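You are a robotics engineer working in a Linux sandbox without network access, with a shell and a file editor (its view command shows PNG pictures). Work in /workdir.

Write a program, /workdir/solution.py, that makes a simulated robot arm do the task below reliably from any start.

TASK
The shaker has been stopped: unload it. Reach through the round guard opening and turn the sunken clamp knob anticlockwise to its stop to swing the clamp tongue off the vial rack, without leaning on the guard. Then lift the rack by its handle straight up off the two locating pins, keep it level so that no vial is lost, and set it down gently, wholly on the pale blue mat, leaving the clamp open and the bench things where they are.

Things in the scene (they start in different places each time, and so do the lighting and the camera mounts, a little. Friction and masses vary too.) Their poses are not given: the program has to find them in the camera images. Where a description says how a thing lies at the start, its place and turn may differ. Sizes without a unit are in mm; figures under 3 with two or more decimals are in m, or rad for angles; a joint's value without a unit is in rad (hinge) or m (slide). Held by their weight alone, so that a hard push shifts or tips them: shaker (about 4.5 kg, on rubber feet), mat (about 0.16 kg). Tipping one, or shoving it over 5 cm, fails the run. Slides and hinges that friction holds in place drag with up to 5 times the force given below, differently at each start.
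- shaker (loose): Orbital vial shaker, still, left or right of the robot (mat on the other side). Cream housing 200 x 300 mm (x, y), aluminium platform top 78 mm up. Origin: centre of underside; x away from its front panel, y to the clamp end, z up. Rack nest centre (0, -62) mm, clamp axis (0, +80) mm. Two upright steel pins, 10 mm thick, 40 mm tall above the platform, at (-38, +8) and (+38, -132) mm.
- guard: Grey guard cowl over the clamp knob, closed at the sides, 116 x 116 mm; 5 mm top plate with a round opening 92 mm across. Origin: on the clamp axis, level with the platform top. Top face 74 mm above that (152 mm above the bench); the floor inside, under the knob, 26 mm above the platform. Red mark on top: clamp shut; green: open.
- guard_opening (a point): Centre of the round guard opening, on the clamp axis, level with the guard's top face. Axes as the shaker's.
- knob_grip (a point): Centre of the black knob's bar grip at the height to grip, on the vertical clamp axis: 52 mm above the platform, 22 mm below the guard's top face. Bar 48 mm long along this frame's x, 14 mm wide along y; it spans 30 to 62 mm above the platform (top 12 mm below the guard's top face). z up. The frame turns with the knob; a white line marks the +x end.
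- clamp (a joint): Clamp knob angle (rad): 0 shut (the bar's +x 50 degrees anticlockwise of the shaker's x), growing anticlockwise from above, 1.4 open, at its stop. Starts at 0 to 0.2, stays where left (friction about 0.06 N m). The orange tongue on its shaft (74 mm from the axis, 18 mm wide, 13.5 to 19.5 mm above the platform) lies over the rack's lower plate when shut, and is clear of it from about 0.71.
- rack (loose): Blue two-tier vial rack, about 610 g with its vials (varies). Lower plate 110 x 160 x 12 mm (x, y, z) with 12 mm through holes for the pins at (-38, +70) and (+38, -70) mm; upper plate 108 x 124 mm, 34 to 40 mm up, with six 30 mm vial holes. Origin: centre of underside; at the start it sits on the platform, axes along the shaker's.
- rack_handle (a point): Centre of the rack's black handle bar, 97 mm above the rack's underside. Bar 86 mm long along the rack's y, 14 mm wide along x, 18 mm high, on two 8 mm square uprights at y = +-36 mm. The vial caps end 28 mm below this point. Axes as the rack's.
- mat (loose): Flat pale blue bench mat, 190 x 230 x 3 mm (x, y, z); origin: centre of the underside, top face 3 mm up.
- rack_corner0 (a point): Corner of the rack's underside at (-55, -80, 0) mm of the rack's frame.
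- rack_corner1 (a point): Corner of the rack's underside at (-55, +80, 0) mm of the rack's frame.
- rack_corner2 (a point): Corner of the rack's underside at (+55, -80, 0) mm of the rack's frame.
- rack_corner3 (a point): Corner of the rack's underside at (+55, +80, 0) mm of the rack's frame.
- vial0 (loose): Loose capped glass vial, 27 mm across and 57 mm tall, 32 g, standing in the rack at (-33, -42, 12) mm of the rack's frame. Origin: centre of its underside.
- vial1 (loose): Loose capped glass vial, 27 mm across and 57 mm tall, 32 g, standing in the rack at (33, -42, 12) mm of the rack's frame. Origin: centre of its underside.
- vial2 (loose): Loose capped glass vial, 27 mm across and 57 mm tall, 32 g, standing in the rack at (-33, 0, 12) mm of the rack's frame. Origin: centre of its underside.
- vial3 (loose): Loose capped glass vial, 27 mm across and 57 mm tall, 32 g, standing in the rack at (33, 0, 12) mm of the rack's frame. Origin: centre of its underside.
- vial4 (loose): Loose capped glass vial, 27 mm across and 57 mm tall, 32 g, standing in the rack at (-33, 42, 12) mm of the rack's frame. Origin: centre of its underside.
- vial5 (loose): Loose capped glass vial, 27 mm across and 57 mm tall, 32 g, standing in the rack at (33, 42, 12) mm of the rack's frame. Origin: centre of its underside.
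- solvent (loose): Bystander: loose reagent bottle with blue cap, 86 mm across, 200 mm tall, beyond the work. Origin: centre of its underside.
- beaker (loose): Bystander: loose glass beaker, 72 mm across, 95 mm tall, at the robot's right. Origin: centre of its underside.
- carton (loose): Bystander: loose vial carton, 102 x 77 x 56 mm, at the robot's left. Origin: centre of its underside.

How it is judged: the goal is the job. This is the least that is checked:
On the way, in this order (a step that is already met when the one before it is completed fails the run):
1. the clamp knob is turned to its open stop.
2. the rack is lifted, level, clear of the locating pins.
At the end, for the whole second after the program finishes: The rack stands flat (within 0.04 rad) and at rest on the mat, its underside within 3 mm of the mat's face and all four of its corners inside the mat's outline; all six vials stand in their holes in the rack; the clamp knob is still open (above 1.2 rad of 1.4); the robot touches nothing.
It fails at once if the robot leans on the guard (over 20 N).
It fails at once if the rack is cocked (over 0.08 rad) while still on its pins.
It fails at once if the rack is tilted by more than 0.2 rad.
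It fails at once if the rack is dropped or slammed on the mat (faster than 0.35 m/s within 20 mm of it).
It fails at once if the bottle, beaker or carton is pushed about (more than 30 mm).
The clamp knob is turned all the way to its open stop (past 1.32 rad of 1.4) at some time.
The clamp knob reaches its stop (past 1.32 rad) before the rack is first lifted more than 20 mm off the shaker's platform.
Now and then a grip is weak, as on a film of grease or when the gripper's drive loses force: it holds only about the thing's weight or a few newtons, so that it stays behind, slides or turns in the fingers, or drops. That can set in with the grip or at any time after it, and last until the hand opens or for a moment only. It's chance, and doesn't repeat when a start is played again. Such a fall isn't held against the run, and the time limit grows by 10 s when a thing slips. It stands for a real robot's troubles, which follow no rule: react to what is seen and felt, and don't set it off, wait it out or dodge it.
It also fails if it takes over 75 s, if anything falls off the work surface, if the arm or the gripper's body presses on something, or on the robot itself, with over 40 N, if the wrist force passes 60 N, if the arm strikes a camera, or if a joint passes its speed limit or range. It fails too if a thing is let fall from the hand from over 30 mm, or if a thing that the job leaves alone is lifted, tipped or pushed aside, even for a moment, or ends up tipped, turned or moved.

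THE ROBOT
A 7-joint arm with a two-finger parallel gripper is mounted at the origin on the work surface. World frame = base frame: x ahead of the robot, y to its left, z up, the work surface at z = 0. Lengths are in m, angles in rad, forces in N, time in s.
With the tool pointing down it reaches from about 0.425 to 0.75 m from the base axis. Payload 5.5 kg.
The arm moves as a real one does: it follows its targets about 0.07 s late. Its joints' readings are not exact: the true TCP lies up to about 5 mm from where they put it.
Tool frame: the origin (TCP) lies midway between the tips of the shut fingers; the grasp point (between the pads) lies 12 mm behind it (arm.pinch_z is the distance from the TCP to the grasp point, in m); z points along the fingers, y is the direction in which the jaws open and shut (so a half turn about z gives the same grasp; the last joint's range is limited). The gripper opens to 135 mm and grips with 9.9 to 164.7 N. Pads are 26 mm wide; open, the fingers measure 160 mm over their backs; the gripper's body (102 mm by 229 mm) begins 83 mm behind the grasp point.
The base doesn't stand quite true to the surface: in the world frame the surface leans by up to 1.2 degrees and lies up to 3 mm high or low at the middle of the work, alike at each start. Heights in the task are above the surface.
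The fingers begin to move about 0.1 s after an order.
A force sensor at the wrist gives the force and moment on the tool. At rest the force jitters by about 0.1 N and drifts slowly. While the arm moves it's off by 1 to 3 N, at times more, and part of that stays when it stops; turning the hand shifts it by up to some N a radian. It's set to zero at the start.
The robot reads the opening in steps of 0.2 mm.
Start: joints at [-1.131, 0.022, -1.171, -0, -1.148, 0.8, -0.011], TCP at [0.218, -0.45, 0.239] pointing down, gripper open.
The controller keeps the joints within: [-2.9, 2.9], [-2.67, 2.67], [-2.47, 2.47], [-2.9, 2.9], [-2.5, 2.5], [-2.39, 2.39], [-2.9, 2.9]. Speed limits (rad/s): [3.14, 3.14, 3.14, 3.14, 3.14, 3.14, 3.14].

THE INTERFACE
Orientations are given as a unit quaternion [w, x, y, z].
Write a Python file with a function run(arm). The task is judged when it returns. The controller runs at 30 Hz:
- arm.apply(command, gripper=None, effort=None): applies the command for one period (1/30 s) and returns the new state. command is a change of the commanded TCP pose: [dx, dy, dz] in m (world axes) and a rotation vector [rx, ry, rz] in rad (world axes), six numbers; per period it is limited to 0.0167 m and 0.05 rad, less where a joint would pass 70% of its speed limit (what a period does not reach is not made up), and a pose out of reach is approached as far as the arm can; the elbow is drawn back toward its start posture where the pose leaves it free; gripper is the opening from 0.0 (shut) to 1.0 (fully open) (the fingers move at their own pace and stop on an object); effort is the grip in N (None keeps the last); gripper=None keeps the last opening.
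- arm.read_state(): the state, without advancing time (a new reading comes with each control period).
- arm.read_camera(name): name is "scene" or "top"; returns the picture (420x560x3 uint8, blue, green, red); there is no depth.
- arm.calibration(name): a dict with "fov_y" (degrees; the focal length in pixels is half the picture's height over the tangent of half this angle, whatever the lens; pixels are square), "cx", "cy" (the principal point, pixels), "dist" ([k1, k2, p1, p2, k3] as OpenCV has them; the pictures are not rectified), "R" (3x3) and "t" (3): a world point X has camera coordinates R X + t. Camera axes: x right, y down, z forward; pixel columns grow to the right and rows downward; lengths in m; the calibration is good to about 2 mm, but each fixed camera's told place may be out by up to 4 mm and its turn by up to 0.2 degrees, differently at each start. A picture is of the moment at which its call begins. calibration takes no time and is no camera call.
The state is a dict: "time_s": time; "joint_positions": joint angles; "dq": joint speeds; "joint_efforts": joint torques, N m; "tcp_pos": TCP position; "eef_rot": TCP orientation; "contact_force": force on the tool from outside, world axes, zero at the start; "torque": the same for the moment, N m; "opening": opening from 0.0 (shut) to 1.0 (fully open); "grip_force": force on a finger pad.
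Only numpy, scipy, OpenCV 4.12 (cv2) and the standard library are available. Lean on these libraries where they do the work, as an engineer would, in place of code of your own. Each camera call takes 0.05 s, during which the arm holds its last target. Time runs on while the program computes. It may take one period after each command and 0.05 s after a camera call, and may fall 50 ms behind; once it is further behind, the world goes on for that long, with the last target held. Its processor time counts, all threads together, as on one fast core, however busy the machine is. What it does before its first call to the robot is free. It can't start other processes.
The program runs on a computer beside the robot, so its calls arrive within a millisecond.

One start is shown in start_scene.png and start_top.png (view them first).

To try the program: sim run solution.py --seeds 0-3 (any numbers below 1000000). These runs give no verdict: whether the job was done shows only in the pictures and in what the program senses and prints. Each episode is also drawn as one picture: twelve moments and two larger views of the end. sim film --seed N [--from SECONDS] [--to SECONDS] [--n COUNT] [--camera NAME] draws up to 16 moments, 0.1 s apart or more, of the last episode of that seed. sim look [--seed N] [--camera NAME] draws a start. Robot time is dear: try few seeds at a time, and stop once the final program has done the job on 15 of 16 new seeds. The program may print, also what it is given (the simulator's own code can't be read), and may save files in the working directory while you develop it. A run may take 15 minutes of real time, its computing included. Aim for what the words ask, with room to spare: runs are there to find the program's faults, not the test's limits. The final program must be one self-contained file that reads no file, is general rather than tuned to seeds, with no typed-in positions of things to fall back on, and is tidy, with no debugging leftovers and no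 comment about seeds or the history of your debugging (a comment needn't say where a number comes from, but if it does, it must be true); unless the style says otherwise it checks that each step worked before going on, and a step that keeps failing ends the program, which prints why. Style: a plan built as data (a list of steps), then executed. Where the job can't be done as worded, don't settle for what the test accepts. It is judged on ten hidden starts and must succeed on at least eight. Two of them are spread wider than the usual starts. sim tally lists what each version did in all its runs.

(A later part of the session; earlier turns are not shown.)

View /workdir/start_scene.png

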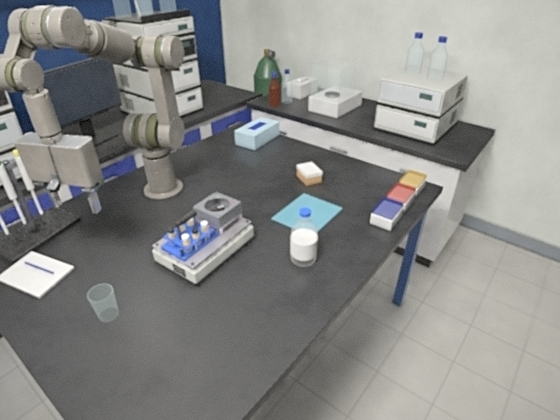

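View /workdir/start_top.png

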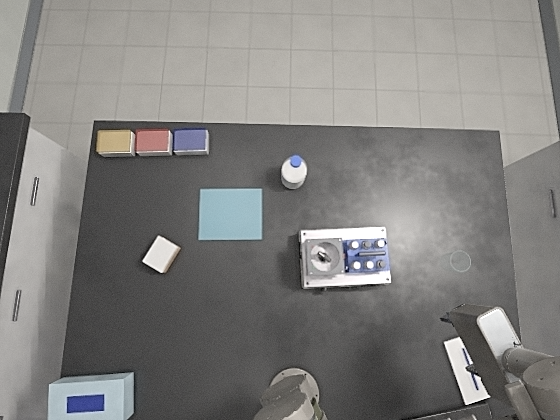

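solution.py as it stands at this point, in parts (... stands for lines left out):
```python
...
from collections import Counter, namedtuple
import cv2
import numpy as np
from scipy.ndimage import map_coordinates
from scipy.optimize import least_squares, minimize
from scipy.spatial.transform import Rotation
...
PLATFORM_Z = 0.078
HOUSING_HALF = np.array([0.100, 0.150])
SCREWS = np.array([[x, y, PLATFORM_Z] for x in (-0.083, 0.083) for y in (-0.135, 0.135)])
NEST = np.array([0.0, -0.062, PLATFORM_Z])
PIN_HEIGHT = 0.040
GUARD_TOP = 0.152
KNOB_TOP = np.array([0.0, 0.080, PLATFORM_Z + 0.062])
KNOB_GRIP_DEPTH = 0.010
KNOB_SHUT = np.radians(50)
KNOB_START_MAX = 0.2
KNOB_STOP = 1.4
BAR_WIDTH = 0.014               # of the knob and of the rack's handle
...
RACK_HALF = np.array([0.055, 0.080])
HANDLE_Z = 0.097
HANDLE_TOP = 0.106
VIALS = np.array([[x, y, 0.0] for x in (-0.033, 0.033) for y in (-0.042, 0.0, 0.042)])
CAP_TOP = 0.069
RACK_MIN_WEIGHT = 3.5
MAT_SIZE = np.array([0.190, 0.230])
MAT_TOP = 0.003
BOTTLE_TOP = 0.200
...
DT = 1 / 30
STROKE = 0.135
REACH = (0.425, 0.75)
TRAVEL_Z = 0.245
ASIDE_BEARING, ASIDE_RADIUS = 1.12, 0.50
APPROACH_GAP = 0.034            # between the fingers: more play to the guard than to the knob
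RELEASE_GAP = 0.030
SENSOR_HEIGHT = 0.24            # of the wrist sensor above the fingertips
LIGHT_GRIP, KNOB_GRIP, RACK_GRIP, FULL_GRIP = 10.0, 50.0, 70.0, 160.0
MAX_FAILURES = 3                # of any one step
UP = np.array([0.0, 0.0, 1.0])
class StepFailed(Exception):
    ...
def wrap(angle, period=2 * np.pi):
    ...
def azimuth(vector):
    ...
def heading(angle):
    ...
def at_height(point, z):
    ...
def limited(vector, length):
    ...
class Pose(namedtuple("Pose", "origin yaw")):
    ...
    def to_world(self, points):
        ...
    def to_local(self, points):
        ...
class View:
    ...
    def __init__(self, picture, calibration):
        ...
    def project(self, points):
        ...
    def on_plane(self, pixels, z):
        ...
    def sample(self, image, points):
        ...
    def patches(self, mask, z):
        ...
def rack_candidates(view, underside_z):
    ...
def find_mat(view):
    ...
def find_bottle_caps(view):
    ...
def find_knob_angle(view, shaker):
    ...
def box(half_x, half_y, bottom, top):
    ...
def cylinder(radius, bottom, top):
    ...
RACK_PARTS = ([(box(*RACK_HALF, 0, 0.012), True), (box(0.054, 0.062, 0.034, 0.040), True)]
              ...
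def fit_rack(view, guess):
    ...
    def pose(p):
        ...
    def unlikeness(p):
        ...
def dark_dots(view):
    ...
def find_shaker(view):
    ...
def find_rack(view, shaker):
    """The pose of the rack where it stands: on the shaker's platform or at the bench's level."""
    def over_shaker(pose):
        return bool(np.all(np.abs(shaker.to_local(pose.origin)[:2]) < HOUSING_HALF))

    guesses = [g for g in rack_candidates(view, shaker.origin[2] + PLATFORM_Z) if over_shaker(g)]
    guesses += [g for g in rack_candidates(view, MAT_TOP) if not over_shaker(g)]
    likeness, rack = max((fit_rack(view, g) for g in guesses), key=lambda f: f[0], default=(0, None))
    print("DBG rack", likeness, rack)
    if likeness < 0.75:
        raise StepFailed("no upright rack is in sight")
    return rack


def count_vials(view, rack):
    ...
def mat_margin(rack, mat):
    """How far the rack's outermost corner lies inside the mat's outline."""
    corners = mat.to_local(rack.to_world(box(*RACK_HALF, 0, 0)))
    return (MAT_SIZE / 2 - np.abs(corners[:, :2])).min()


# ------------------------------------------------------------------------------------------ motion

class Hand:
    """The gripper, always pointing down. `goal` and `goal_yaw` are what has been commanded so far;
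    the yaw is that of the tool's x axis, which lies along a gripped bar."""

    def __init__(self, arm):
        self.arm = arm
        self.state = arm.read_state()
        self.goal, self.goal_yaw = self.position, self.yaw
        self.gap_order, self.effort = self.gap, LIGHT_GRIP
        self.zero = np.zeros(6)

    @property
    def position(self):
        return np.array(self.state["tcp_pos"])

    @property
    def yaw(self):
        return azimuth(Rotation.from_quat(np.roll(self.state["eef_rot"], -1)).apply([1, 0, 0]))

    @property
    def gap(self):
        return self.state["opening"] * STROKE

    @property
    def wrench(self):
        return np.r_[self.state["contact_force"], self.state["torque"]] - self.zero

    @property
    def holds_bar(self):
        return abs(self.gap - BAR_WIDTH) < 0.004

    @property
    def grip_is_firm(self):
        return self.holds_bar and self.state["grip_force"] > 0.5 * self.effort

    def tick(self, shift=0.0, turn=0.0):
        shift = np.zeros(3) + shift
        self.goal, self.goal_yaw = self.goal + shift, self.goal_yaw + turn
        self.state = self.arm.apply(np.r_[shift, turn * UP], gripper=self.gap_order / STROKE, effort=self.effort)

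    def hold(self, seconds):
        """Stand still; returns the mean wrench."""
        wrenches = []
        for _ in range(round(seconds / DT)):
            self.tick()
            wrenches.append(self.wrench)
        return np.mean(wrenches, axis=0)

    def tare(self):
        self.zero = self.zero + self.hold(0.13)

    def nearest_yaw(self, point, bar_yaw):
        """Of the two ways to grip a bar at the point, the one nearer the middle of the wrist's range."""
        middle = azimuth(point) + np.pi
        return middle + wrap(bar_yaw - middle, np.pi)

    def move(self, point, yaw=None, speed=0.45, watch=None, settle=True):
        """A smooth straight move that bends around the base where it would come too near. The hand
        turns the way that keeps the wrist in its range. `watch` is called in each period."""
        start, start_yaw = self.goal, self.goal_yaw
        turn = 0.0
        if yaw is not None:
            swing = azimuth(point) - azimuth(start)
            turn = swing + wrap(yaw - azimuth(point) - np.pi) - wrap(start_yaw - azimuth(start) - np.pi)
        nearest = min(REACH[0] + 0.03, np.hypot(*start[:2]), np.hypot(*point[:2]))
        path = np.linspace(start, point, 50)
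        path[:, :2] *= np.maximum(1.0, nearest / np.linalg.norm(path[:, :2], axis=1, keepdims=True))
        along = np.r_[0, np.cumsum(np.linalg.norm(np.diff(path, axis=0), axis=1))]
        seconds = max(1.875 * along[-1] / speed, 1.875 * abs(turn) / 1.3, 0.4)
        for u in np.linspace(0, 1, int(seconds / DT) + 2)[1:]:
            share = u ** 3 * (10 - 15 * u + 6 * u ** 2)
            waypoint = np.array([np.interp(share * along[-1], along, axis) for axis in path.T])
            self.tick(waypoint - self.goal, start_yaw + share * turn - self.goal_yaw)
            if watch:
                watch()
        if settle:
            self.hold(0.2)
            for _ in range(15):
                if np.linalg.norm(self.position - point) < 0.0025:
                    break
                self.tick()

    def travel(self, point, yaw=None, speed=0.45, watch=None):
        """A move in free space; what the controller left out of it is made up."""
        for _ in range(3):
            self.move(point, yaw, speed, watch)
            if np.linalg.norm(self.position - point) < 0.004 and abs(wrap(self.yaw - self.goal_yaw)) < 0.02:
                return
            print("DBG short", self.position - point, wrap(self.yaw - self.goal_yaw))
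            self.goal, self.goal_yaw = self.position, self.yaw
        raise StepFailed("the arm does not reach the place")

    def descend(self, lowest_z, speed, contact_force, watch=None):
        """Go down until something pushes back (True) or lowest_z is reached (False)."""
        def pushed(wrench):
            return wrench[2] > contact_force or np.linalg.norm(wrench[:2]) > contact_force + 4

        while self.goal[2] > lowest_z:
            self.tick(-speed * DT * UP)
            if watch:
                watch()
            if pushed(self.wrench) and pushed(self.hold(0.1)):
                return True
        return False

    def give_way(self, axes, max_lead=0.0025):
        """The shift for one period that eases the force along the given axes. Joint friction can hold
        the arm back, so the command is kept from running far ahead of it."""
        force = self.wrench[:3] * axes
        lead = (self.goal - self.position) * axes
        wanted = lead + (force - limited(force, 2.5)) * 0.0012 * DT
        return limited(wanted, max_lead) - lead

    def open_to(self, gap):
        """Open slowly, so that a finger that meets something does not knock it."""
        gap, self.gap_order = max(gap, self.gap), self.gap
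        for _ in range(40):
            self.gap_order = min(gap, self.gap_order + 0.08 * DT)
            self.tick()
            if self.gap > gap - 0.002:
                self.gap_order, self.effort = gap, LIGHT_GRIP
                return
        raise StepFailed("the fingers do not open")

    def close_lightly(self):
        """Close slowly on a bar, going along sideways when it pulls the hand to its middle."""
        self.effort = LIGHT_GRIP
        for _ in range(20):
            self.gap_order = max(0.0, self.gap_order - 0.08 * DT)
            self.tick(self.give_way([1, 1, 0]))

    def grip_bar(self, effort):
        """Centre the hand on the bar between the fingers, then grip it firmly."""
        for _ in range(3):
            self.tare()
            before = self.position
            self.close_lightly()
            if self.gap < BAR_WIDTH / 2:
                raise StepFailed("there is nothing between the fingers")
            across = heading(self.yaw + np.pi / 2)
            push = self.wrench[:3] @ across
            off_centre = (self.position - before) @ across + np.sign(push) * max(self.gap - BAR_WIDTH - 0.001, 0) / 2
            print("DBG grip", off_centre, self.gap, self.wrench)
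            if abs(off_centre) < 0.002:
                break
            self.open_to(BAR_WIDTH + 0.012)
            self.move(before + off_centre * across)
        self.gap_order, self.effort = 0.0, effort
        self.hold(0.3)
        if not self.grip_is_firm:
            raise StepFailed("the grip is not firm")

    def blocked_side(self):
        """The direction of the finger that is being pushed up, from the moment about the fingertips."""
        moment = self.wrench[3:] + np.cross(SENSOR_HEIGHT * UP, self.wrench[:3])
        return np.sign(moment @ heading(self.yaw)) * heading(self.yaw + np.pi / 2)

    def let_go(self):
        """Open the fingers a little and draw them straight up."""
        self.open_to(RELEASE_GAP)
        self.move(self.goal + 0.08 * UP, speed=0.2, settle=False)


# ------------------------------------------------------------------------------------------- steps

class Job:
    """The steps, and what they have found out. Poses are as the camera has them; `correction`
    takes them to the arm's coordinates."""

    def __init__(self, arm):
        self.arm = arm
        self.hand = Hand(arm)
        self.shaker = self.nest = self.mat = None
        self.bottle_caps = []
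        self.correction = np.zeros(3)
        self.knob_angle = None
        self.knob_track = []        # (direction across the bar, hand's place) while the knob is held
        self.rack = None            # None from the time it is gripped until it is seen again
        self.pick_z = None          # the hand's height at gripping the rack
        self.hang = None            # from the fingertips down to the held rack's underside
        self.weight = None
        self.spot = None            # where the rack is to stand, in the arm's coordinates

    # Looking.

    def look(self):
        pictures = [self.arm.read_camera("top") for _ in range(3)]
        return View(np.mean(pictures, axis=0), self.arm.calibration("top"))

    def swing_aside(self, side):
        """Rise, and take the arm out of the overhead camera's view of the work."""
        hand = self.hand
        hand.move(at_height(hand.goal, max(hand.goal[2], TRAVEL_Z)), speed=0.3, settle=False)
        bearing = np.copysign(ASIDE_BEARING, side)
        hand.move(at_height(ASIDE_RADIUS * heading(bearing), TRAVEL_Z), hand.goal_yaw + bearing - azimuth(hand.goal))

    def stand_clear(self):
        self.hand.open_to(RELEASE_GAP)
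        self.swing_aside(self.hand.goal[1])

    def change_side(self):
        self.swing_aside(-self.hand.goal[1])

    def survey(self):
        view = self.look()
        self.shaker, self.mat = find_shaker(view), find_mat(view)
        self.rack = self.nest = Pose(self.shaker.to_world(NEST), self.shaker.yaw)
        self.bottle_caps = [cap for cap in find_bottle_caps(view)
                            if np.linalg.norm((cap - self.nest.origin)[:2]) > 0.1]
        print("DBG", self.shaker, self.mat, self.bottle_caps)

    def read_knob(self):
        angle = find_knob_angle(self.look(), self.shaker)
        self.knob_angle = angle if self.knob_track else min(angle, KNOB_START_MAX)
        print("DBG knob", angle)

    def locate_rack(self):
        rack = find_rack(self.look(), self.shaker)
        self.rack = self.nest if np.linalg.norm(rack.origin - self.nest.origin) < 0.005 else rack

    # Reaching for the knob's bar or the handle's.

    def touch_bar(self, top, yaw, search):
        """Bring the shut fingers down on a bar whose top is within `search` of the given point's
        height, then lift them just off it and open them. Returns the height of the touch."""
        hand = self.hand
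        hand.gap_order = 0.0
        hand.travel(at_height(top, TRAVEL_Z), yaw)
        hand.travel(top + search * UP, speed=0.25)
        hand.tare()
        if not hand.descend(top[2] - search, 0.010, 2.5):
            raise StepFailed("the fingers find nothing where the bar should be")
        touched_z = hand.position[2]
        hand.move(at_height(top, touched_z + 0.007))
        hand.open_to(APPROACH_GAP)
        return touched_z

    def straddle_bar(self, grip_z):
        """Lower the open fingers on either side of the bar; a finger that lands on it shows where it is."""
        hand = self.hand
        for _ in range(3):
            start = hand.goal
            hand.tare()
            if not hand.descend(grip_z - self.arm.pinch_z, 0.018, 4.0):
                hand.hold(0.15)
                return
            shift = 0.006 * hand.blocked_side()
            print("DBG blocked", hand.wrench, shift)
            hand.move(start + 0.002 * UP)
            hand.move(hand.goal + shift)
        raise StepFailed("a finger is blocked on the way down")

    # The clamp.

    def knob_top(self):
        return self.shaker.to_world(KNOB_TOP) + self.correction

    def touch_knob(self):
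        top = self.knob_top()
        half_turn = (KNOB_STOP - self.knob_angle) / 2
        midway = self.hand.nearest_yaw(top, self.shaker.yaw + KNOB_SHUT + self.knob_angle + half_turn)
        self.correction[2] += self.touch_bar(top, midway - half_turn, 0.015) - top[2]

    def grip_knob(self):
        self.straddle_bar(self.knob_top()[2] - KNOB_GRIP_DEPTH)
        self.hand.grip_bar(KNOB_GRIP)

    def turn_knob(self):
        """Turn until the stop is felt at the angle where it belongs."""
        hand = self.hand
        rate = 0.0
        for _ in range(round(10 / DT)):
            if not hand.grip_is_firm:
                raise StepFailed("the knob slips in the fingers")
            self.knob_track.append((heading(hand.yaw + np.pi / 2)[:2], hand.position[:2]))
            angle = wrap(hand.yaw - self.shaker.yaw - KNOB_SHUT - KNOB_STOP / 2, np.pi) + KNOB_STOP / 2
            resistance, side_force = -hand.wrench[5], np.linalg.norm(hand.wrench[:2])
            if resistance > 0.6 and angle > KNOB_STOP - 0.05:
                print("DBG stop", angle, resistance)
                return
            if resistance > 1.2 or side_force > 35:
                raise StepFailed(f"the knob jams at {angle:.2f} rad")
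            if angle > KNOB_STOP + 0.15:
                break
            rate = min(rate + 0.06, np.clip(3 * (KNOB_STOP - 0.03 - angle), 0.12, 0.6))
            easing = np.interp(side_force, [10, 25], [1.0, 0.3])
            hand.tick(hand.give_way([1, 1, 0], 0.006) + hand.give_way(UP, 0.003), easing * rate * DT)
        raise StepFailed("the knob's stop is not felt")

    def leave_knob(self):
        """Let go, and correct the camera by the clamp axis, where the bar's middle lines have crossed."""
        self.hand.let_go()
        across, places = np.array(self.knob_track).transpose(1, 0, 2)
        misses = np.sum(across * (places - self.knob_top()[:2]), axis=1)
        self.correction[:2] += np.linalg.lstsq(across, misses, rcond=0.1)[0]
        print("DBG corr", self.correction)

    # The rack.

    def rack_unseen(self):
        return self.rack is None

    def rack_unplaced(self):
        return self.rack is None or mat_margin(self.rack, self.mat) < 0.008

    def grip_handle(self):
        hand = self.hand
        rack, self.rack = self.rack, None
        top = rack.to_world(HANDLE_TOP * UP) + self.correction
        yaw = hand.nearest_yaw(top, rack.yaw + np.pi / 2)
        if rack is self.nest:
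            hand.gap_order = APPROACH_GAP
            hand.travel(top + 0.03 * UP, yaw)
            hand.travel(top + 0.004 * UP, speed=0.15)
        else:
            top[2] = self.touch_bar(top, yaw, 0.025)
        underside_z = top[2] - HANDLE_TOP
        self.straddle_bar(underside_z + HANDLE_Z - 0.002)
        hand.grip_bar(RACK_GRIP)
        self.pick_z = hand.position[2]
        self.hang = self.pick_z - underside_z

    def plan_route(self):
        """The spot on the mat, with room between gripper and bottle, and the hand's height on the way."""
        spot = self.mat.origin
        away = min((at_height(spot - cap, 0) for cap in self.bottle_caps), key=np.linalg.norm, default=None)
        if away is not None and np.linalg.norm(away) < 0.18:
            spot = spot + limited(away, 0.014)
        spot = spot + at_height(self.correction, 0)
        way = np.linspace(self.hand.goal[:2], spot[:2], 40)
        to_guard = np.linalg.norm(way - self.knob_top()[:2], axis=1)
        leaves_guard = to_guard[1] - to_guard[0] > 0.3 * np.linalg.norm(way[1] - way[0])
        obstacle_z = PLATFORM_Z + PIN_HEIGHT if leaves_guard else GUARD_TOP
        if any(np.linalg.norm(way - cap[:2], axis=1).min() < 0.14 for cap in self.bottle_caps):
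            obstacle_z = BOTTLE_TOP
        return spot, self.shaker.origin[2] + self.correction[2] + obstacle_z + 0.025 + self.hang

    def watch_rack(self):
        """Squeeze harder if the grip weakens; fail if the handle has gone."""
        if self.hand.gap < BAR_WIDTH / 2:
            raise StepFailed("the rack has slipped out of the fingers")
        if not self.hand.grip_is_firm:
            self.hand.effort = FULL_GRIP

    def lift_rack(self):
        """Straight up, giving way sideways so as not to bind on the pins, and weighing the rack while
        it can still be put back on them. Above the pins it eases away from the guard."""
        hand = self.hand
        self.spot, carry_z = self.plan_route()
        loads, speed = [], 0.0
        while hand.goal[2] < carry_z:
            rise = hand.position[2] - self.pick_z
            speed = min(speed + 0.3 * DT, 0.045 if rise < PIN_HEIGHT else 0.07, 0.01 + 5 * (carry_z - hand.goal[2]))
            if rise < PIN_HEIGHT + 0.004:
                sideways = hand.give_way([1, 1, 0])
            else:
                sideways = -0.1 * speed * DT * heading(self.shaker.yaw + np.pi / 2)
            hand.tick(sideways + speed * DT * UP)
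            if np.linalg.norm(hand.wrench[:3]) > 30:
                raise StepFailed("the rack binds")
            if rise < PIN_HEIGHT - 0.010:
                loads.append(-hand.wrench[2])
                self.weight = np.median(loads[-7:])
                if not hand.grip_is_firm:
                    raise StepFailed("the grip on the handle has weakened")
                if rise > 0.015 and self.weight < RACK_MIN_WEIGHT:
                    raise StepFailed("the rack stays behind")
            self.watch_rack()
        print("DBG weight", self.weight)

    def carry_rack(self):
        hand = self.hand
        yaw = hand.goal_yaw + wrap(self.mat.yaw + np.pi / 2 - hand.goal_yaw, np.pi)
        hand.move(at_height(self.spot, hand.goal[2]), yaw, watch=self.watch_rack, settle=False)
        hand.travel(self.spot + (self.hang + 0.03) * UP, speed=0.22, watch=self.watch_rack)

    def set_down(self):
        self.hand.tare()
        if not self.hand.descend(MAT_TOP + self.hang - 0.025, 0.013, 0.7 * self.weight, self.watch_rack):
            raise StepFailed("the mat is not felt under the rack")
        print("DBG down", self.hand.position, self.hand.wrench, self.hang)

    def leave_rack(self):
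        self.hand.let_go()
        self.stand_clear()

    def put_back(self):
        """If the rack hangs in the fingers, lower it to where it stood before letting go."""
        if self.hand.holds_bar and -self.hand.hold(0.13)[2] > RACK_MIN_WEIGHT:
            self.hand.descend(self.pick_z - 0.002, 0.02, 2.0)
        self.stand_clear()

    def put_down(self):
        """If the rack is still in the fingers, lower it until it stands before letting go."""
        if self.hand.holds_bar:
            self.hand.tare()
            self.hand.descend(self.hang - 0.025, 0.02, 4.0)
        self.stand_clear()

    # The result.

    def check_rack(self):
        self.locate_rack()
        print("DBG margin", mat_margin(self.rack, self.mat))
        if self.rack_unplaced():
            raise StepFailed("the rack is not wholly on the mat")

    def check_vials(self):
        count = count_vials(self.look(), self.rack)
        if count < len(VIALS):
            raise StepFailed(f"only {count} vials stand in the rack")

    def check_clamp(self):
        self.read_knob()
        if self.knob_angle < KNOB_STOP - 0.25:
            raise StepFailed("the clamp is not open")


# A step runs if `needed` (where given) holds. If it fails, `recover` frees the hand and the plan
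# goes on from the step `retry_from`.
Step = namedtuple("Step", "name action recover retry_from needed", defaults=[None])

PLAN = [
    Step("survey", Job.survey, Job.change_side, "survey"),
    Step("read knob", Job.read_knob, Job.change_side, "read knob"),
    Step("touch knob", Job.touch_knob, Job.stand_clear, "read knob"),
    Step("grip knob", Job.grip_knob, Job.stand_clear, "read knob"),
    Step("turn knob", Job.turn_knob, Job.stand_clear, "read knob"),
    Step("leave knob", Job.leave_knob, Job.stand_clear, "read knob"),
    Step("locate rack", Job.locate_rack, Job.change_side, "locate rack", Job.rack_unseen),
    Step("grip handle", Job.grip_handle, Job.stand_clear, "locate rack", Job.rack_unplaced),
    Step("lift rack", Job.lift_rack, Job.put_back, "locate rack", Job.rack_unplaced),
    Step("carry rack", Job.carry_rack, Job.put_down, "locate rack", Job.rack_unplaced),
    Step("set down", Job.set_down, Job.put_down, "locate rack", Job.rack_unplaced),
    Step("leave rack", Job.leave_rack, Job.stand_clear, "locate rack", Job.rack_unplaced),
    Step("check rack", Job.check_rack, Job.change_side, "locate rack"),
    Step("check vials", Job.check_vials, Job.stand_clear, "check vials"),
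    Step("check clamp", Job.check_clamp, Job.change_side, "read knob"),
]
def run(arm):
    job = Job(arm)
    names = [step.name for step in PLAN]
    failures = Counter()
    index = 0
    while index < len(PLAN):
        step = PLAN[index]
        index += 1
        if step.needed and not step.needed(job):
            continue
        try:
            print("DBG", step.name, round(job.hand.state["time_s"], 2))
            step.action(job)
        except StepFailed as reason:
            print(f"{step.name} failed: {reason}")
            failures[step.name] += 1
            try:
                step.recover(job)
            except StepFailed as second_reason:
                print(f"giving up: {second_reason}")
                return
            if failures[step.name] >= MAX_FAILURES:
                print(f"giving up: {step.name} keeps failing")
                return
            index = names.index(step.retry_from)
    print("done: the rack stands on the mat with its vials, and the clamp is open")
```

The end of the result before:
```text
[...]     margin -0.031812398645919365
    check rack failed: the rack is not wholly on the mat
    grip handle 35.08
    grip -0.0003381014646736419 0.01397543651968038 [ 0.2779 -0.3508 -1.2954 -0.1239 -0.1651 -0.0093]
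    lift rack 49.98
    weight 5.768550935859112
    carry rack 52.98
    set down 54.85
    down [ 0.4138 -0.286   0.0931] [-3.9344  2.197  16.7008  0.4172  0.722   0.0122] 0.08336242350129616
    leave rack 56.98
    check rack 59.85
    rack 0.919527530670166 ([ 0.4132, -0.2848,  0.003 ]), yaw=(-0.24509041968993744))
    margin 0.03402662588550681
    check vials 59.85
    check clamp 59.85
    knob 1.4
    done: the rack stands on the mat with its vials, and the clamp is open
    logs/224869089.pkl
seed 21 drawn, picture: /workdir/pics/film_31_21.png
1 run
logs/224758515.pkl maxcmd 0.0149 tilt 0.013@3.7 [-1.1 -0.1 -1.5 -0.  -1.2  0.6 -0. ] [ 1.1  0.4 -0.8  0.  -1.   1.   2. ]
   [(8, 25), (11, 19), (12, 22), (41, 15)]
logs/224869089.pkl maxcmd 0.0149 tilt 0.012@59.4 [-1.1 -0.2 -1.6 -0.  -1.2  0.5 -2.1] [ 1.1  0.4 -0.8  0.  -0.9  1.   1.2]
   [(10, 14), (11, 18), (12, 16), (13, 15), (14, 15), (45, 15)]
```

```bash
cd /workdir; python3 - <<'E'
import pickle,glob,numpy as np
L=[l for f in glob.glob('logs/*.pkl') for l in pickle.load(open(f,'rb'))['L'][::10]]
q=np.array([l['joint_positions'] for l in L]);p=np.array([l['tcp_pos'] for l in L])
r=p[:,0]*np.cos(q[:,0])+p[:,1]*np.sin(q[:,0])
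a=np.cumsum(np.c_[q[:,1],-q[:,2],-q[:,4],q[:,5]],1); print(a[:,3].mean(),a[:,3].std())
w=r+1j*p[:,2]; A=np.c_[np.ones(len(q)),1j*np.exp(-1j*a[:,:3])]
x=np.linalg.lstsq(A,w,rcond=None)[0]; print(x,abs(x),np.abs(A@x-w).max(), r.max(), r.min())
for z in(.08,.12,.2,.245,.27,.32): print(z,x[0].real+np.sqrt(abs(x[1:]).sum()**2-(z-x[0].imag)**2))
E
```

```text
3.1419106725017505 0.003356087505012553
[3.80963620e-04-1.35353638e-01j 3.10961796e-01-3.83829816e-05j
 4.27380613e-01+6.68950341e-03j 1.39929901e-01-4.54643982e-03j] [0.13535417 0.3109618  0.42743296 0.14000374] 0.005610907295355325 0.6914495712031499 0.41480907801387334
0.08 0.8519716749481056
0.12 0.8408441981191974
0.2 0.8122441703204513
0.245 0.7921606292682474
0.27 0.779657780298059
0.32 0.7515380664737015
```

```bash
cd /workdir; python3 - <<'E'
import re
s=open('solution.py').read()
def R(a,b):
    global s
    assert s.count(a)==1,a
    s=s.replace(a,b)
s=''.join(l for l in s.splitlines(True) if 'print("DBG' not in l)
R("if leaves_guard else GUARD_TOP","if leaves_guard or to_guard.min() > 0.2 else GUARD_TOP")
R("""        self.hand.let_go()
        self.stand_clear()
""","""        self.hand.let_go()
""")
R("""    def check_rack(self):
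        self.locate_rack()
""","""    def check_rack(self):
""")
R("""    Step("check rack", Job.check_rack, Job.change_side, "locate rack"),
""","""    Step("stand clear", Job.stand_clear, Job.change_side, "stand clear"),
    Step("see result", Job.locate_rack, Job.change_side, "see result"),
    Step("check rack", Job.check_rack, Job.stand_clear, "grip handle"),
""")
R("""        self.read_knob()
        if self.knob_angle < KNOB_STOP - 0.25:""","""        \"\"\"A coarse check by eye; the stop itself has been felt.\"\"\"
        self.read_knob()
        if self.knob_angle < KNOB_STOP - 0.3:""")
R("""    def descend(self,""","""    def approach(self, point, speed):
        \"\"\"A move close up to something, given up if the hand meets it.\"\"\"
        def watch():
            if np.linalg.norm(self.wrench[:3]) > 10:
                raise StepFailed("the hand meets something on its way")

        self.tare()
        self.travel(point, speed=speed, watch=watch)

    def descend(self,""")
R("hand.travel(top + search * UP, speed=0.25)","hand.approach(top + search * UP, 0.2)")
R("hand.travel(top + 0.004 * UP, speed=0.15)","hand.approach(top + 0.005 * UP, 0.1)")
R("""    print("done: the rack stands on the mat with its vials, and the clamp is open")""","""    print(f"done: the clamp is open and the full rack stands {1000 * mat_margin(job.rack, job.mat):.0f} mm "
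          "inside the mat's edge")""")
open('solution.py','w').write(s)
E
cat solution.py; python3 -m pyflakes solution.py 2>&1 | head; awk 'length>120' solution.py
```

```text
"""Unload the vial shaker: open the clamp, lift the rack off its pins and set it on the mat.

The overhead camera gives the poses to a few millimetres. Touching and turning the knob then shows
where the shaker is in the arm's own coordinates, and that correction is used for the rack and mat.
The job is the list PLAN at the end of the file. Units: m, rad, N, s.
"""
from collections import Counter, namedtuple

import cv2
import numpy as np
from scipy.ndimage import map_coordinates
from scipy.optimize import least_squares, minimize
from scipy.spatial.transform import Rotation

# Shaker, in its own frame.
PLATFORM_Z = 0.078
HOUSING_HALF = np.array([0.100, 0.150])
SCREWS = np.array([[x, y, PLATFORM_Z] for x in (-0.083, 0.083) for y in (-0.135, 0.135)])
NEST = np.array([0.0, -0.062, PLATFORM_Z])
PIN_HEIGHT = 0.040
GUARD_TOP = 0.152
KNOB_TOP = np.array([0.0, 0.080, PLATFORM_Z + 0.062])
KNOB_GRIP_DEPTH = 0.010
KNOB_SHUT = np.radians(50)
KNOB_START_MAX = 0.2
KNOB_STOP = 1.4
BAR_WIDTH = 0.014               # of the knob and of the rack's handle

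# Rack, in its own frame.
RACK_HALF = np.array([0.055, 0.080])
HANDLE_Z = 0.097
HANDLE_TOP = 0.106
VIALS = np.array([[x, y, 0.0] for x in (-0.033, 0.033) for y in (-0.042, 0.0, 0.042)])
CAP_TOP = 0.069
RACK_MIN_WEIGHT = 3.5

MAT_SIZE = np.array([0.190, 0.230])
MAT_TOP = 0.003
BOTTLE_TOP = 0.200

# Robot.
DT = 1 / 30
STROKE = 0.135
REACH = (0.425, 0.75)
TRAVEL_Z = 0.245
ASIDE_BEARING, ASIDE_RADIUS = 1.12, 0.50
APPROACH_GAP = 0.034            # between the fingers: more play to the guard than to the knob
RELEASE_GAP = 0.030
SENSOR_HEIGHT = 0.24            # of the wrist sensor above the fingertips
LIGHT_GRIP, KNOB_GRIP, RACK_GRIP, FULL_GRIP = 10.0, 50.0, 70.0, 160.0
MAX_FAILURES = 3                # of any one step
UP = np.array([0.0, 0.0, 1.0])


class StepFailed(Exception):
    """A step did not have its effect; the message says why."""


def wrap(angle, period=2 * np.pi):
    return (angle + period / 2) % period - period / 2


def azimuth(vector):
    return np.arctan2(vector[1], vector[0])


def heading(angle):
    return np.array([np.cos(angle), np.sin(angle), 0.0])


def at_height(point, z):
    return np.array([point[0], point[1], z])


def limited(vector, length):
    return vector * min(1.0, length / max(np.linalg.norm(vector), 1e-9))


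class Pose(namedtuple("Pose", "origin yaw")):
    """An upright frame."""

    def to_world(self, points):
        return self.origin + Rotation.from_rotvec(self.yaw * UP).apply(points)

    def to_local(self, points):
        return Rotation.from_rotvec(-self.yaw * UP).apply(points - self.origin)


# ------------------------------------------------------------------------------------------ vision

class View:
    """One picture with its camera model."""

    def __init__(self, picture, calibration):
        picture = picture.astype(np.float32)
        blue, green, red = cv2.split(picture)
        self.grey = cv2.cvtColor(picture, cv2.COLOR_BGR2GRAY)
        self.blueness = np.clip((blue - np.maximum(green, red)) / (blue + 15) / 0.33, 0, 1)
        self.cyanness = (np.minimum(blue, green) - red) / (green + 15)
        focal = picture.shape[0] / 2 / np.tan(np.radians(calibration["fov_y"]) / 2)
        self.K = np.array([[focal, 0, calibration["cx"]], [0, focal, calibration["cy"]], [0, 0, 1]])
        self.dist, self.R, self.t = (np.asarray(calibration[key], float) for key in ("dist", "R", "t"))
        self.rvec = cv2.Rodrigues(self.R)[0]
        self.centre = -self.R.T @ self.t

    def project(self, points):
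        return cv2.projectPoints(np.asarray(points, float), self.rvec, self.t, self.K, self.dist)[0][:, 0]

    def on_plane(self, pixels, z):
        """The world points at height z that are seen at these pixels."""
        flat = cv2.undistortPoints(np.asarray(pixels, float).reshape(-1, 1, 2), self.K, self.dist)[:, 0]
        rays = np.c_[flat, np.ones(len(flat))] @ self.R
        return self.centre + rays * ((z - self.centre[2]) / rays[:, 2:])

    def sample(self, image, points):
        return map_coordinates(image, self.project(points).T[::-1], order=1, mode="nearest")

    def patches(self, mask, z):
        """(pose, [short side, long side]) of the mask's patches in front of the robot, taken to lie
        at height z. A patch's x runs along its short side."""
        found = []
        for outline in cv2.findContours(mask.astype(np.uint8), cv2.RETR_EXTERNAL, cv2.CHAIN_APPROX_NONE)[0]:
            if len(outline) < 12:
                continue
            (x, y), sides, degrees = cv2.minAreaRect(self.on_plane(outline, z)[:, :2].astype(np.float32))
            if x > 0.15 and np.hypot(x, y) < REACH[1] + 0.2:
                yaw = np.radians(degrees) + (np.pi / 2 if sides[0] > sides[1] else 0)
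                found.append((Pose(np.array([x, y, z]), wrap(yaw, np.pi)), np.sort(sides)))
        return found


def rack_candidates(view, underside_z):
    """Rough poses of the blue patches that are about the rack's size."""
    mask = cv2.morphologyEx((view.blueness > 0.5).astype(np.uint8), cv2.MORPH_CLOSE, np.ones((5, 5)))
    return [Pose(at_height(pose.origin, underside_z), pose.yaw)
            for pose, (short, long) in view.patches(mask, underside_z + 0.025)
            if 0.08 < short < 0.16 and 0.11 < long < 0.21]


def find_mat(view):
    """The pale blue patch of the mat's size. Glare washes its colour out, so several levels are tried."""
    tint = cv2.GaussianBlur(view.cyanness, (0, 0), 0.8)
    misfits = [(np.abs(sides - MAT_SIZE).max(), pose)
               for level in (0.04, 0.06, 0.08, 0.10, 0.13) for pose, sides in view.patches(tint > level, MAT_TOP)]
    misfit, mat = min(misfits, key=lambda m: m[0], default=(np.inf, None))
    if misfit > 0.025:
        raise StepFailed("the mat is not in sight")
    return mat


def find_bottle_caps(view):
    """Centres of the round blue patches that may be the bottle's cap."""
    return [pose.origin for pose, (short, long) in view.patches(view.blueness > 0.5, BOTTLE_TOP)
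            if 0.025 < short and long < 0.06]


def find_knob_angle(view, shaker):
    """The clamp's angle, from the white line on the black knob."""
    x, y = np.meshgrid(np.linspace(0.006, 0.021, 8), [-0.0055, 0.0, 0.0055])
    strips = np.c_[x.ravel(), y.ravel(), np.zeros(x.size)]
    angles = np.arange(-0.3, KNOB_STOP + 0.3, 0.02)
    contrast = []
    for angle in angles:
        knob = Pose(shaker.to_world(KNOB_TOP), shaker.yaw + KNOB_SHUT + angle)
        right, line, left = view.sample(view.grey, knob.to_world(strips)).reshape(x.shape).mean(axis=1)
        contrast.append(line - (left + right) / 2)
    if max(contrast) < 20:
        raise StepFailed("the knob's white line is not in sight")
    return float(np.clip(angles[np.argmax(contrast)], 0, KNOB_STOP))


def box(half_x, half_y, bottom, top):
    return np.array([[x, y, z] for x in (-half_x, half_x) for y in (-half_y, half_y) for z in (bottom, top)])


def cylinder(radius, bottom, top):
    return np.array([radius * heading(a) + z * UP for a in np.arange(10) * np.pi / 5 for z in (bottom, top)])


# The rack's convex parts from the bottom up, each with whether it is blue.
RACK_PARTS = ([(box(*RACK_HALF, 0, 0.012), True), (box(0.054, 0.062, 0.034, 0.040), True)]
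              + [(vial + cylinder(0.0125, 0.040, CAP_TOP), False) for vial in VIALS]
              + [(box(BAR_WIDTH / 2, 0.043, 0.088, HANDLE_TOP), False)])


def fit_rack(view, guess):
    """Shift and turn a drawing of the rack until its blue matches the picture's: (likeness, pose)."""
    size, zoom, bits = 90, 3, 4
    corner = np.round(view.project([guess.origin])[0]).astype(int) - size // 2
    seen = cv2.getRectSubPix(view.blueness, (size, size), tuple(corner + (size - 1) / 2))
    points = np.vstack([part for part, _ in RACK_PARTS])
    splits = np.cumsum([len(part) for part, _ in RACK_PARTS])[:-1]

    def pose(p):
        return Pose(at_height(p, guess.origin[2]), p[2])

    def unlikeness(p):
        pixels = ((view.project(pose(p).to_world(points)) - corner + 0.5) * zoom - 0.5) * 2 ** bits
        canvas = np.zeros((size * zoom, size * zoom), np.uint8)
        for part, (_, blue) in zip(np.split(pixels.round().astype(np.int32), splits), RACK_PARTS):
            cv2.fillConvexPoly(canvas, cv2.convexHull(part), 255 * blue, cv2.LINE_AA, bits)
        drawn = cv2.GaussianBlur(cv2.resize(canvas, (size, size), interpolation=cv2.INTER_AREA), (0, 0), 0.8)
        return -cv2.matchTemplate(seen, drawn.astype(np.float32), cv2.TM_CCOEFF_NORMED).item()

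    start = np.r_[guess.origin[:2], guess.yaw]
    simplex = np.vstack([start, start + np.diag([0.006, 0.006, 0.08])])
    fit = minimize(unlikeness, start, method="Nelder-Mead",
                   options={"initial_simplex": simplex, "xatol": 3e-4, "fatol": 1e-4, "maxfev": 150})
    return -fit.fun, pose(fit.x)


def dark_dots(view):
    """Sub-pixel places of small dark dots with lighter ground all around them."""
    ring = np.ones((5, 5), np.uint8)
    ring[1:4, 1:4] = 0
    contrast = cv2.erode(view.grey, ring) - view.grey
    peaks = (contrast == cv2.dilate(contrast, np.ones((5, 5)))) & (contrast > 12)
    dots = []
    for row, col in np.argwhere(peaks[2:-2, 2:-2]):
        window = view.grey[row:row + 5, col:col + 5]
        depth = np.median(window[ring > 0]) - window
        m = cv2.moments(np.maximum(depth - 0.3 * depth.max(), 0))
        dots.append([col + m["m10"] / m["m00"], row + m["m01"] / m["m00"]])
    return np.array(dots)


def find_shaker(view):
    """The shaker's pose, from the dark screws at its platform's corners. The rack in its nest shows
    where to look for them, but for a half turn."""
    dots = dark_dots(view)
    found = []
    for candidate in rack_candidates(view, PLATFORM_Z):
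        likeness, rack = fit_rack(view, candidate)
        for yaw in (rack.yaw, rack.yaw + np.pi):
            guess = Pose(Pose(rack.origin, yaw).to_world(-NEST), yaw)
            misses = np.linalg.norm(view.project(guess.to_world(SCREWS))[:, None] - dots, axis=2)
            seen = misses.min(axis=1) < 3
            if likeness < 0.6 or seen.sum() < 3:
                continue
            screws, seen_at = SCREWS[seen], dots[misses.argmin(axis=1)[seen]]
            fit = least_squares(lambda p: (view.project(Pose(p[:3], p[3]).to_world(screws)) - seen_at).ravel(),
                                np.r_[guess.origin, yaw])
            if np.abs(fit.fun).max() < 1.0:
                found.append((seen.sum() + likeness, Pose(fit.x[:3], wrap(fit.x[3]))))
    if not found:
        raise StepFailed("the shaker is not in sight")
    return max(found, key=lambda f: f[0])[1]


def find_rack(view, shaker):
    """The pose of the rack where it stands: on the shaker's platform or at the bench's level."""
    def over_shaker(pose):
        return bool(np.all(np.abs(shaker.to_local(pose.origin)[:2]) < HOUSING_HALF))

    guesses = [g for g in rack_candidates(view, shaker.origin[2] + PLATFORM_Z) if over_shaker(g)]
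    guesses += [g for g in rack_candidates(view, MAT_TOP) if not over_shaker(g)]
    likeness, rack = max((fit_rack(view, g) for g in guesses), key=lambda f: f[0], default=(0, None))
    if likeness < 0.75:
        raise StepFailed("no upright rack is in sight")
    return rack


def count_vials(view, rack):
    """A vial's cap hides the blue plates beneath it."""
    return int(np.sum(view.sample(view.blueness, rack.to_world(VIALS + CAP_TOP * UP)) < 0.55))


def mat_margin(rack, mat):
    """How far the rack's outermost corner lies inside the mat's outline."""
    corners = mat.to_local(rack.to_world(box(*RACK_HALF, 0, 0)))
    return (MAT_SIZE / 2 - np.abs(corners[:, :2])).min()


# ------------------------------------------------------------------------------------------ motion

class Hand:
    """The gripper, always pointing down. `goal` and `goal_yaw` are what has been commanded so far;
    the yaw is that of the tool's x axis, which lies along a gripped bar."""

    def __init__(self, arm):
        self.arm = arm
        self.state = arm.read_state()
        self.goal, self.goal_yaw = self.position, self.yaw
        self.gap_order, self.effort = self.gap, LIGHT_GRIP
        self.zero = np.zeros(6)

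    @property
    def position(self):
        return np.array(self.state["tcp_pos"])

    @property
    def yaw(self):
        return azimuth(Rotation.from_quat(np.roll(self.state["eef_rot"], -1)).apply([1, 0, 0]))

    @property
    def gap(self):
        return self.state["opening"] * STROKE

    @property
    def wrench(self):
        return np.r_[self.state["contact_force"], self.state["torque"]] - self.zero

    @property
    def holds_bar(self):
        return abs(self.gap - BAR_WIDTH) < 0.004

    @property
    def grip_is_firm(self):
        return self.holds_bar and self.state["grip_force"] > 0.5 * self.effort

    def tick(self, shift=0.0, turn=0.0):
        shift = np.zeros(3) + shift
        self.goal, self.goal_yaw = self.goal + shift, self.goal_yaw + turn
        self.state = self.arm.apply(np.r_[shift, turn * UP], gripper=self.gap_order / STROKE, effort=self.effort)

    def hold(self, seconds):
        """Stand still; returns the mean wrench."""
        wrenches = []
        for _ in range(round(seconds / DT)):
            self.tick()
            wrenches.append(self.wrench)
        return np.mean(wrenches, axis=0)

    def tare(self):
        self.zero = self.zero + self.hold(0.13)

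    def nearest_yaw(self, point, bar_yaw):
        """Of the two ways to grip a bar at the point, the one nearer the middle of the wrist's range."""
        middle = azimuth(point) + np.pi
        return middle + wrap(bar_yaw - middle, np.pi)

    def move(self, point, yaw=None, speed=0.45, watch=None, settle=True):
        """A smooth straight move that bends around the base where it would come too near. The hand
        turns the way that keeps the wrist in its range. `watch` is called in each period."""
        start, start_yaw = self.goal, self.goal_yaw
        turn = 0.0
        if yaw is not None:
            swing = azimuth(point) - azimuth(start)
            turn = swing + wrap(yaw - azimuth(point) - np.pi) - wrap(start_yaw - azimuth(start) - np.pi)
        nearest = min(REACH[0] + 0.03, np.hypot(*start[:2]), np.hypot(*point[:2]))
        path = np.linspace(start, point, 50)
        path[:, :2] *= np.maximum(1.0, nearest / np.linalg.norm(path[:, :2], axis=1, keepdims=True))
        along = np.r_[0, np.cumsum(np.linalg.norm(np.diff(path, axis=0), axis=1))]
        seconds = max(1.875 * along[-1] / speed, 1.875 * abs(turn) / 1.3, 0.4)
        for u in np.linspace(0, 1, int(seconds / DT) + 2)[1:]:
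            share = u ** 3 * (10 - 15 * u + 6 * u ** 2)
            waypoint = np.array([np.interp(share * along[-1], along, axis) for axis in path.T])
            self.tick(waypoint - self.goal, start_yaw + share * turn - self.goal_yaw)
            if watch:
                watch()
        if settle:
            self.hold(0.2)
            for _ in range(15):
< truncated lines 354-409 >
... the hand to its middle."""
        self.effort = LIGHT_GRIP
        for _ in range(20):
            self.gap_order = max(0.0, self.gap_order - 0.08 * DT)
            self.tick(self.give_way([1, 1, 0]))

    def grip_bar(self, effort):
        """Centre the hand on the bar between the fingers, then grip it firmly."""
        for _ in range(3):
            self.tare()
            before = self.position
            self.close_lightly()
            if self.gap < BAR_WIDTH / 2:
                raise StepFailed("there is nothing between the fingers")
            across = heading(self.yaw + np.pi / 2)
            push = self.wrench[:3] @ across
            off_centre = (self.position - before) @ across + np.sign(push) * max(self.gap - BAR_WIDTH - 0.001, 0) / 2
            if abs(off_centre) < 0.002:
                break
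            self.open_to(BAR_WIDTH + 0.012)
            self.move(before + off_centre * across)
        self.gap_order, self.effort = 0.0, effort
        self.hold(0.3)
        if not self.grip_is_firm:
            raise StepFailed("the grip is not firm")

    def blocked_side(self):
        """The direction of the finger that is being pushed up, from the moment about the fingertips."""
        moment = self.wrench[3:] + np.cross(SENSOR_HEIGHT * UP, self.wrench[:3])
        return np.sign(moment @ heading(self.yaw)) * heading(self.yaw + np.pi / 2)

    def let_go(self):
        """Open the fingers a little and draw them straight up."""
        self.open_to(RELEASE_GAP)
        self.move(self.goal + 0.08 * UP, speed=0.2, settle=False)


# ------------------------------------------------------------------------------------------- steps

class Job:
    """The steps, and what they have found out. Poses are as the camera has them; `correction`
    takes them to the arm's coordinates."""

    def __init__(self, arm):
        self.arm = arm
        self.hand = Hand(arm)
        self.shaker = self.nest = self.mat = None
        self.bottle_caps = []
        self.correction = np.zeros(3)
        self.knob_angle = None
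        self.knob_track = []        # (direction across the bar, hand's place) while the knob is held
        self.rack = None            # None from the time it is gripped until it is seen again
        self.pick_z = None          # the hand's height at gripping the rack
        self.hang = None            # from the fingertips down to the held rack's underside
        self.weight = None
        self.spot = None            # where the rack is to stand, in the arm's coordinates

    # Looking.

    def look(self):
        pictures = [self.arm.read_camera("top") for _ in range(3)]
        return View(np.mean(pictures, axis=0), self.arm.calibration("top"))

    def swing_aside(self, side):
        """Rise, and take the arm out of the overhead camera's view of the work."""
        hand = self.hand
        hand.move(at_height(hand.goal, max(hand.goal[2], TRAVEL_Z)), speed=0.3, settle=False)
        bearing = np.copysign(ASIDE_BEARING, side)
        hand.move(at_height(ASIDE_RADIUS * heading(bearing), TRAVEL_Z), hand.goal_yaw + bearing - azimuth(hand.goal))

    def stand_clear(self):
        self.hand.open_to(RELEASE_GAP)
        self.swing_aside(self.hand.goal[1])

    def change_side(self):
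        self.swing_aside(-self.hand.goal[1])

    def survey(self):
        view = self.look()
        self.shaker, self.mat = find_shaker(view), find_mat(view)
        self.rack = self.nest = Pose(self.shaker.to_world(NEST), self.shaker.yaw)
        self.bottle_caps = [cap for cap in find_bottle_caps(view)
                            if np.linalg.norm((cap - self.nest.origin)[:2]) > 0.1]

    def read_knob(self):
        angle = find_knob_angle(self.look(), self.shaker)
        self.knob_angle = angle if self.knob_track else min(angle, KNOB_START_MAX)

    def locate_rack(self):
        rack = find_rack(self.look(), self.shaker)
        self.rack = self.nest if np.linalg.norm(rack.origin - self.nest.origin) < 0.005 else rack

    # Reaching for the knob's bar or the handle's.

    def touch_bar(self, top, yaw, search):
        """Bring the shut fingers down on a bar whose top is within `search` of the given point's
        height, then lift them just off it and open them. Returns the height of the touch."""
        hand = self.hand
        hand.gap_order = 0.0
        hand.travel(at_height(top, TRAVEL_Z), yaw)
        hand.approach(top + search * UP, 0.2)
        hand.tare()
        if not hand.descend(top[2] - search, 0.010, 2.5):
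            raise StepFailed("the fingers find nothing where the bar should be")
        touched_z = hand.position[2]
        hand.move(at_height(top, touched_z + 0.007))
        hand.open_to(APPROACH_GAP)
        return touched_z

    def straddle_bar(self, grip_z):
        """Lower the open fingers on either side of the bar; a finger that lands on it shows where it is."""
        hand = self.hand
        for _ in range(3):
            start = hand.goal
            hand.tare()
            if not hand.descend(grip_z - self.arm.pinch_z, 0.018, 4.0):
                hand.hold(0.15)
                return
            shift = 0.006 * hand.blocked_side()
            hand.move(start + 0.002 * UP)
            hand.move(hand.goal + shift)
        raise StepFailed("a finger is blocked on the way down")

    # The clamp.

    def knob_top(self):
        return self.shaker.to_world(KNOB_TOP) + self.correction

    def touch_knob(self):
        top = self.knob_top()
        half_turn = (KNOB_STOP - self.knob_angle) / 2
        midway = self.hand.nearest_yaw(top, self.shaker.yaw + KNOB_SHUT + self.knob_angle + half_turn)
        self.correction[2] += self.touch_bar(top, midway - half_turn, 0.015) - top[2]

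    def grip_knob(self):
        self.straddle_bar(self.knob_top()[2] - KNOB_GRIP_DEPTH)
        self.hand.grip_bar(KNOB_GRIP)

    def turn_knob(self):
        """Turn until the stop is felt at the angle where it belongs."""
        hand = self.hand
        rate = 0.0
        for _ in range(round(10 / DT)):
            if not hand.grip_is_firm:
                raise StepFailed("the knob slips in the fingers")
            self.knob_track.append((heading(hand.yaw + np.pi / 2)[:2], hand.position[:2]))
            angle = wrap(hand.yaw - self.shaker.yaw - KNOB_SHUT - KNOB_STOP / 2, np.pi) + KNOB_STOP / 2
            resistance, side_force = -hand.wrench[5], np.linalg.norm(hand.wrench[:2])
            if resistance > 0.6 and angle > KNOB_STOP - 0.05:
                return
            if resistance > 1.2 or side_force > 35:
                raise StepFailed(f"the knob jams at {angle:.2f} rad")
            if angle > KNOB_STOP + 0.15:
                break
            rate = min(rate + 0.06, np.clip(3 * (KNOB_STOP - 0.03 - angle), 0.12, 0.6))
            easing = np.interp(side_force, [10, 25], [1.0, 0.3])
            hand.tick(hand.give_way([1, 1, 0], 0.006) + hand.give_way(UP, 0.003), easing * rate * DT)
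        raise StepFailed("the knob's stop is not felt")

    def leave_knob(self):
        """Let go, and correct the camera by the clamp axis, where the bar's middle lines have crossed."""
        self.hand.let_go()
        across, places = np.array(self.knob_track).transpose(1, 0, 2)
        misses = np.sum(across * (places - self.knob_top()[:2]), axis=1)
        self.correction[:2] += np.linalg.lstsq(across, misses, rcond=0.1)[0]

    # The rack.

    def rack_unseen(self):
        return self.rack is None

    def rack_unplaced(self):
        return self.rack is None or mat_margin(self.rack, self.mat) < 0.008

    def grip_handle(self):
        hand = self.hand
        rack, self.rack = self.rack, None
        top = rack.to_world(HANDLE_TOP * UP) + self.correction
        yaw = hand.nearest_yaw(top, rack.yaw + np.pi / 2)
        if rack is self.nest:
            hand.gap_order = APPROACH_GAP
            hand.travel(top + 0.03 * UP, yaw)
            hand.approach(top + 0.005 * UP, 0.1)
        else:
            top[2] = self.touch_bar(top, yaw, 0.025)
        underside_z = top[2] - HANDLE_TOP
        self.straddle_bar(underside_z + HANDLE_Z - 0.002)
        hand.grip_bar(RACK_GRIP)
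        self.pick_z = hand.position[2]
        self.hang = self.pick_z - underside_z

    def plan_route(self):
        """The spot on the mat, with room between gripper and bottle, and the hand's height on the way."""
        spot = self.mat.origin
        away = min((at_height(spot - cap, 0) for cap in self.bottle_caps), key=np.linalg.norm, default=None)
        if away is not None and np.linalg.norm(away) < 0.18:
            spot = spot + limited(away, 0.014)
        spot = spot + at_height(self.correction, 0)
        way = np.linspace(self.hand.goal[:2], spot[:2], 40)
        to_guard = np.linalg.norm(way - self.knob_top()[:2], axis=1)
        leaves_guard = to_guard[1] - to_guard[0] > 0.3 * np.linalg.norm(way[1] - way[0])
        obstacle_z = PLATFORM_Z + PIN_HEIGHT if leaves_guard or to_guard.min() > 0.2 else GUARD_TOP
        if any(np.linalg.norm(way - cap[:2], axis=1).min() < 0.14 for cap in self.bottle_caps):
            obstacle_z = BOTTLE_TOP
        return spot, self.shaker.origin[2] + self.correction[2] + obstacle_z + 0.025 + self.hang

    def watch_rack(self):
        """Squeeze harder if the grip weakens; fail if the handle has gone."""
        if self.hand.gap < BAR_WIDTH / 2:
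            raise StepFailed("the rack has slipped out of the fingers")
        if not self.hand.grip_is_firm:
            self.hand.effort = FULL_GRIP

    def lift_rack(self):
        """Straight up, giving way sideways so as not to bind on the pins, and weighing the rack while
        it can still be put back on them. Above the pins it eases away from the guard."""
        hand = self.hand
        self.spot, carry_z = self.plan_route()
        loads, speed = [], 0.0
        while hand.goal[2] < carry_z:
            rise = hand.position[2] - self.pick_z
            speed = min(speed + 0.3 * DT, 0.045 if rise < PIN_HEIGHT else 0.07, 0.01 + 5 * (carry_z - hand.goal[2]))
            if rise < PIN_HEIGHT + 0.004:
                sideways = hand.give_way([1, 1, 0])
            else:
                sideways = -0.1 * speed * DT * heading(self.shaker.yaw + np.pi / 2)
            hand.tick(sideways + speed * DT * UP)
            if np.linalg.norm(hand.wrench[:3]) > 30:
                raise StepFailed("the rack binds")
            if rise < PIN_HEIGHT - 0.010:
                loads.append(-hand.wrench[2])
                self.weight = np.median(loads[-7:])
                if not hand.grip_is_firm:
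                    raise StepFailed("the grip on the handle has weakened")
                if rise > 0.015 and self.weight < RACK_MIN_WEIGHT:
                    raise StepFailed("the rack stays behind")
            self.watch_rack()

    def carry_rack(self):
        hand = self.hand
        yaw = hand.goal_yaw + wrap(self.mat.yaw + np.pi / 2 - hand.goal_yaw, np.pi)
        hand.move(at_height(self.spot, hand.goal[2]), yaw, watch=self.watch_rack, settle=False)
        hand.travel(self.spot + (self.hang + 0.03) * UP, speed=0.22, watch=self.watch_rack)

    def set_down(self):
        self.hand.tare()
        if not self.hand.descend(MAT_TOP + self.hang - 0.025, 0.013, 0.7 * self.weight, self.watch_rack):
            raise StepFailed("the mat is not felt under the rack")

    def leave_rack(self):
        self.hand.let_go()

    def put_back(self):
        """If the rack hangs in the fingers, lower it to where it stood before letting go."""
        if self.hand.holds_bar and -self.hand.hold(0.13)[2] > RACK_MIN_WEIGHT:
            self.hand.descend(self.pick_z - 0.002, 0.02, 2.0)
        self.stand_clear()

    def put_down(self):
        """If the rack is still in the fingers, lower it until it stands before letting go."""
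        if self.hand.holds_bar:
            self.hand.tare()
            self.hand.descend(self.hang - 0.025, 0.02, 4.0)
        self.stand_clear()

    # The result.

    def check_rack(self):
        if self.rack_unplaced():
            raise StepFailed("the rack is not wholly on the mat")

    def check_vials(self):
        count = count_vials(self.look(), self.rack)
        if count < len(VIALS):
            raise StepFailed(f"only {count} vials stand in the rack")

    def check_clamp(self):
        """A coarse check by eye; the stop itself has been felt."""
        self.read_knob()
        if self.knob_angle < KNOB_STOP - 0.3:
            raise StepFailed("the clamp is not open")


# A step runs if `needed` (where given) holds. If it fails, `recover` frees the hand and the plan
# goes on from the step `retry_from`.
Step = namedtuple("Step", "name action recover retry_from needed", defaults=[None])

PLAN = [
    Step("survey", Job.survey, Job.change_side, "survey"),
    Step("read knob", Job.read_knob, Job.change_side, "read knob"),
    Step("touch knob", Job.touch_knob, Job.stand_clear, "read knob"),
    Step("grip knob", Job.grip_knob, Job.stand_clear, "read knob"),
    Step("turn knob", Job.turn_knob, Job.stand_clear, "read knob"),
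    Step("leave knob", Job.leave_knob, Job.stand_clear, "read knob"),
    Step("locate rack", Job.locate_rack, Job.change_side, "locate rack", Job.rack_unseen),
    Step("grip handle", Job.grip_handle, Job.stand_clear, "locate rack", Job.rack_unplaced),
    Step("lift rack", Job.lift_rack, Job.put_back, "locate rack", Job.rack_unplaced),
    Step("carry rack", Job.carry_rack, Job.put_down, "locate rack", Job.rack_unplaced),
    Step("set down", Job.set_down, Job.put_down, "locate rack", Job.rack_unplaced),
    Step("leave rack", Job.leave_rack, Job.stand_clear, "locate rack", Job.rack_unplaced),
    Step("stand clear", Job.stand_clear, Job.change_side, "stand clear"),
    Step("see result", Job.locate_rack, Job.change_side, "see result"),
    Step("check rack", Job.check_rack, Job.stand_clear, "grip handle"),
    Step("check vials", Job.check_vials, Job.stand_clear, "check vials"),
    Step("check clamp", Job.check_clamp, Job.change_side, "read knob"),
]


def run(arm):
    job = Job(arm)
    names = [step.name for step in PLAN]
    failures = Counter()
    index = 0
    while index < len(PLAN):
        step = PLAN[index]
        index += 1
        if step.needed and not step.needed(job):
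            continue
        try:
            step.action(job)
        except StepFailed as reason:
            print(f"{step.name} failed: {reason}")
            failures[step.name] += 1
            try:
                step.recover(job)
            except StepFailed as second_reason:
                print(f"giving up: {second_reason}")
                return
            if failures[step.name] >= MAX_FAILURES:
                print(f"giving up: {step.name} keeps failing")
                return
            index = names.index(step.retry_from)
    print(f"done: the clamp is open and the full rack stands {1000 * mat_margin(job.rack, job.mat):.0f} mm "
          "inside the mat's edge")
```

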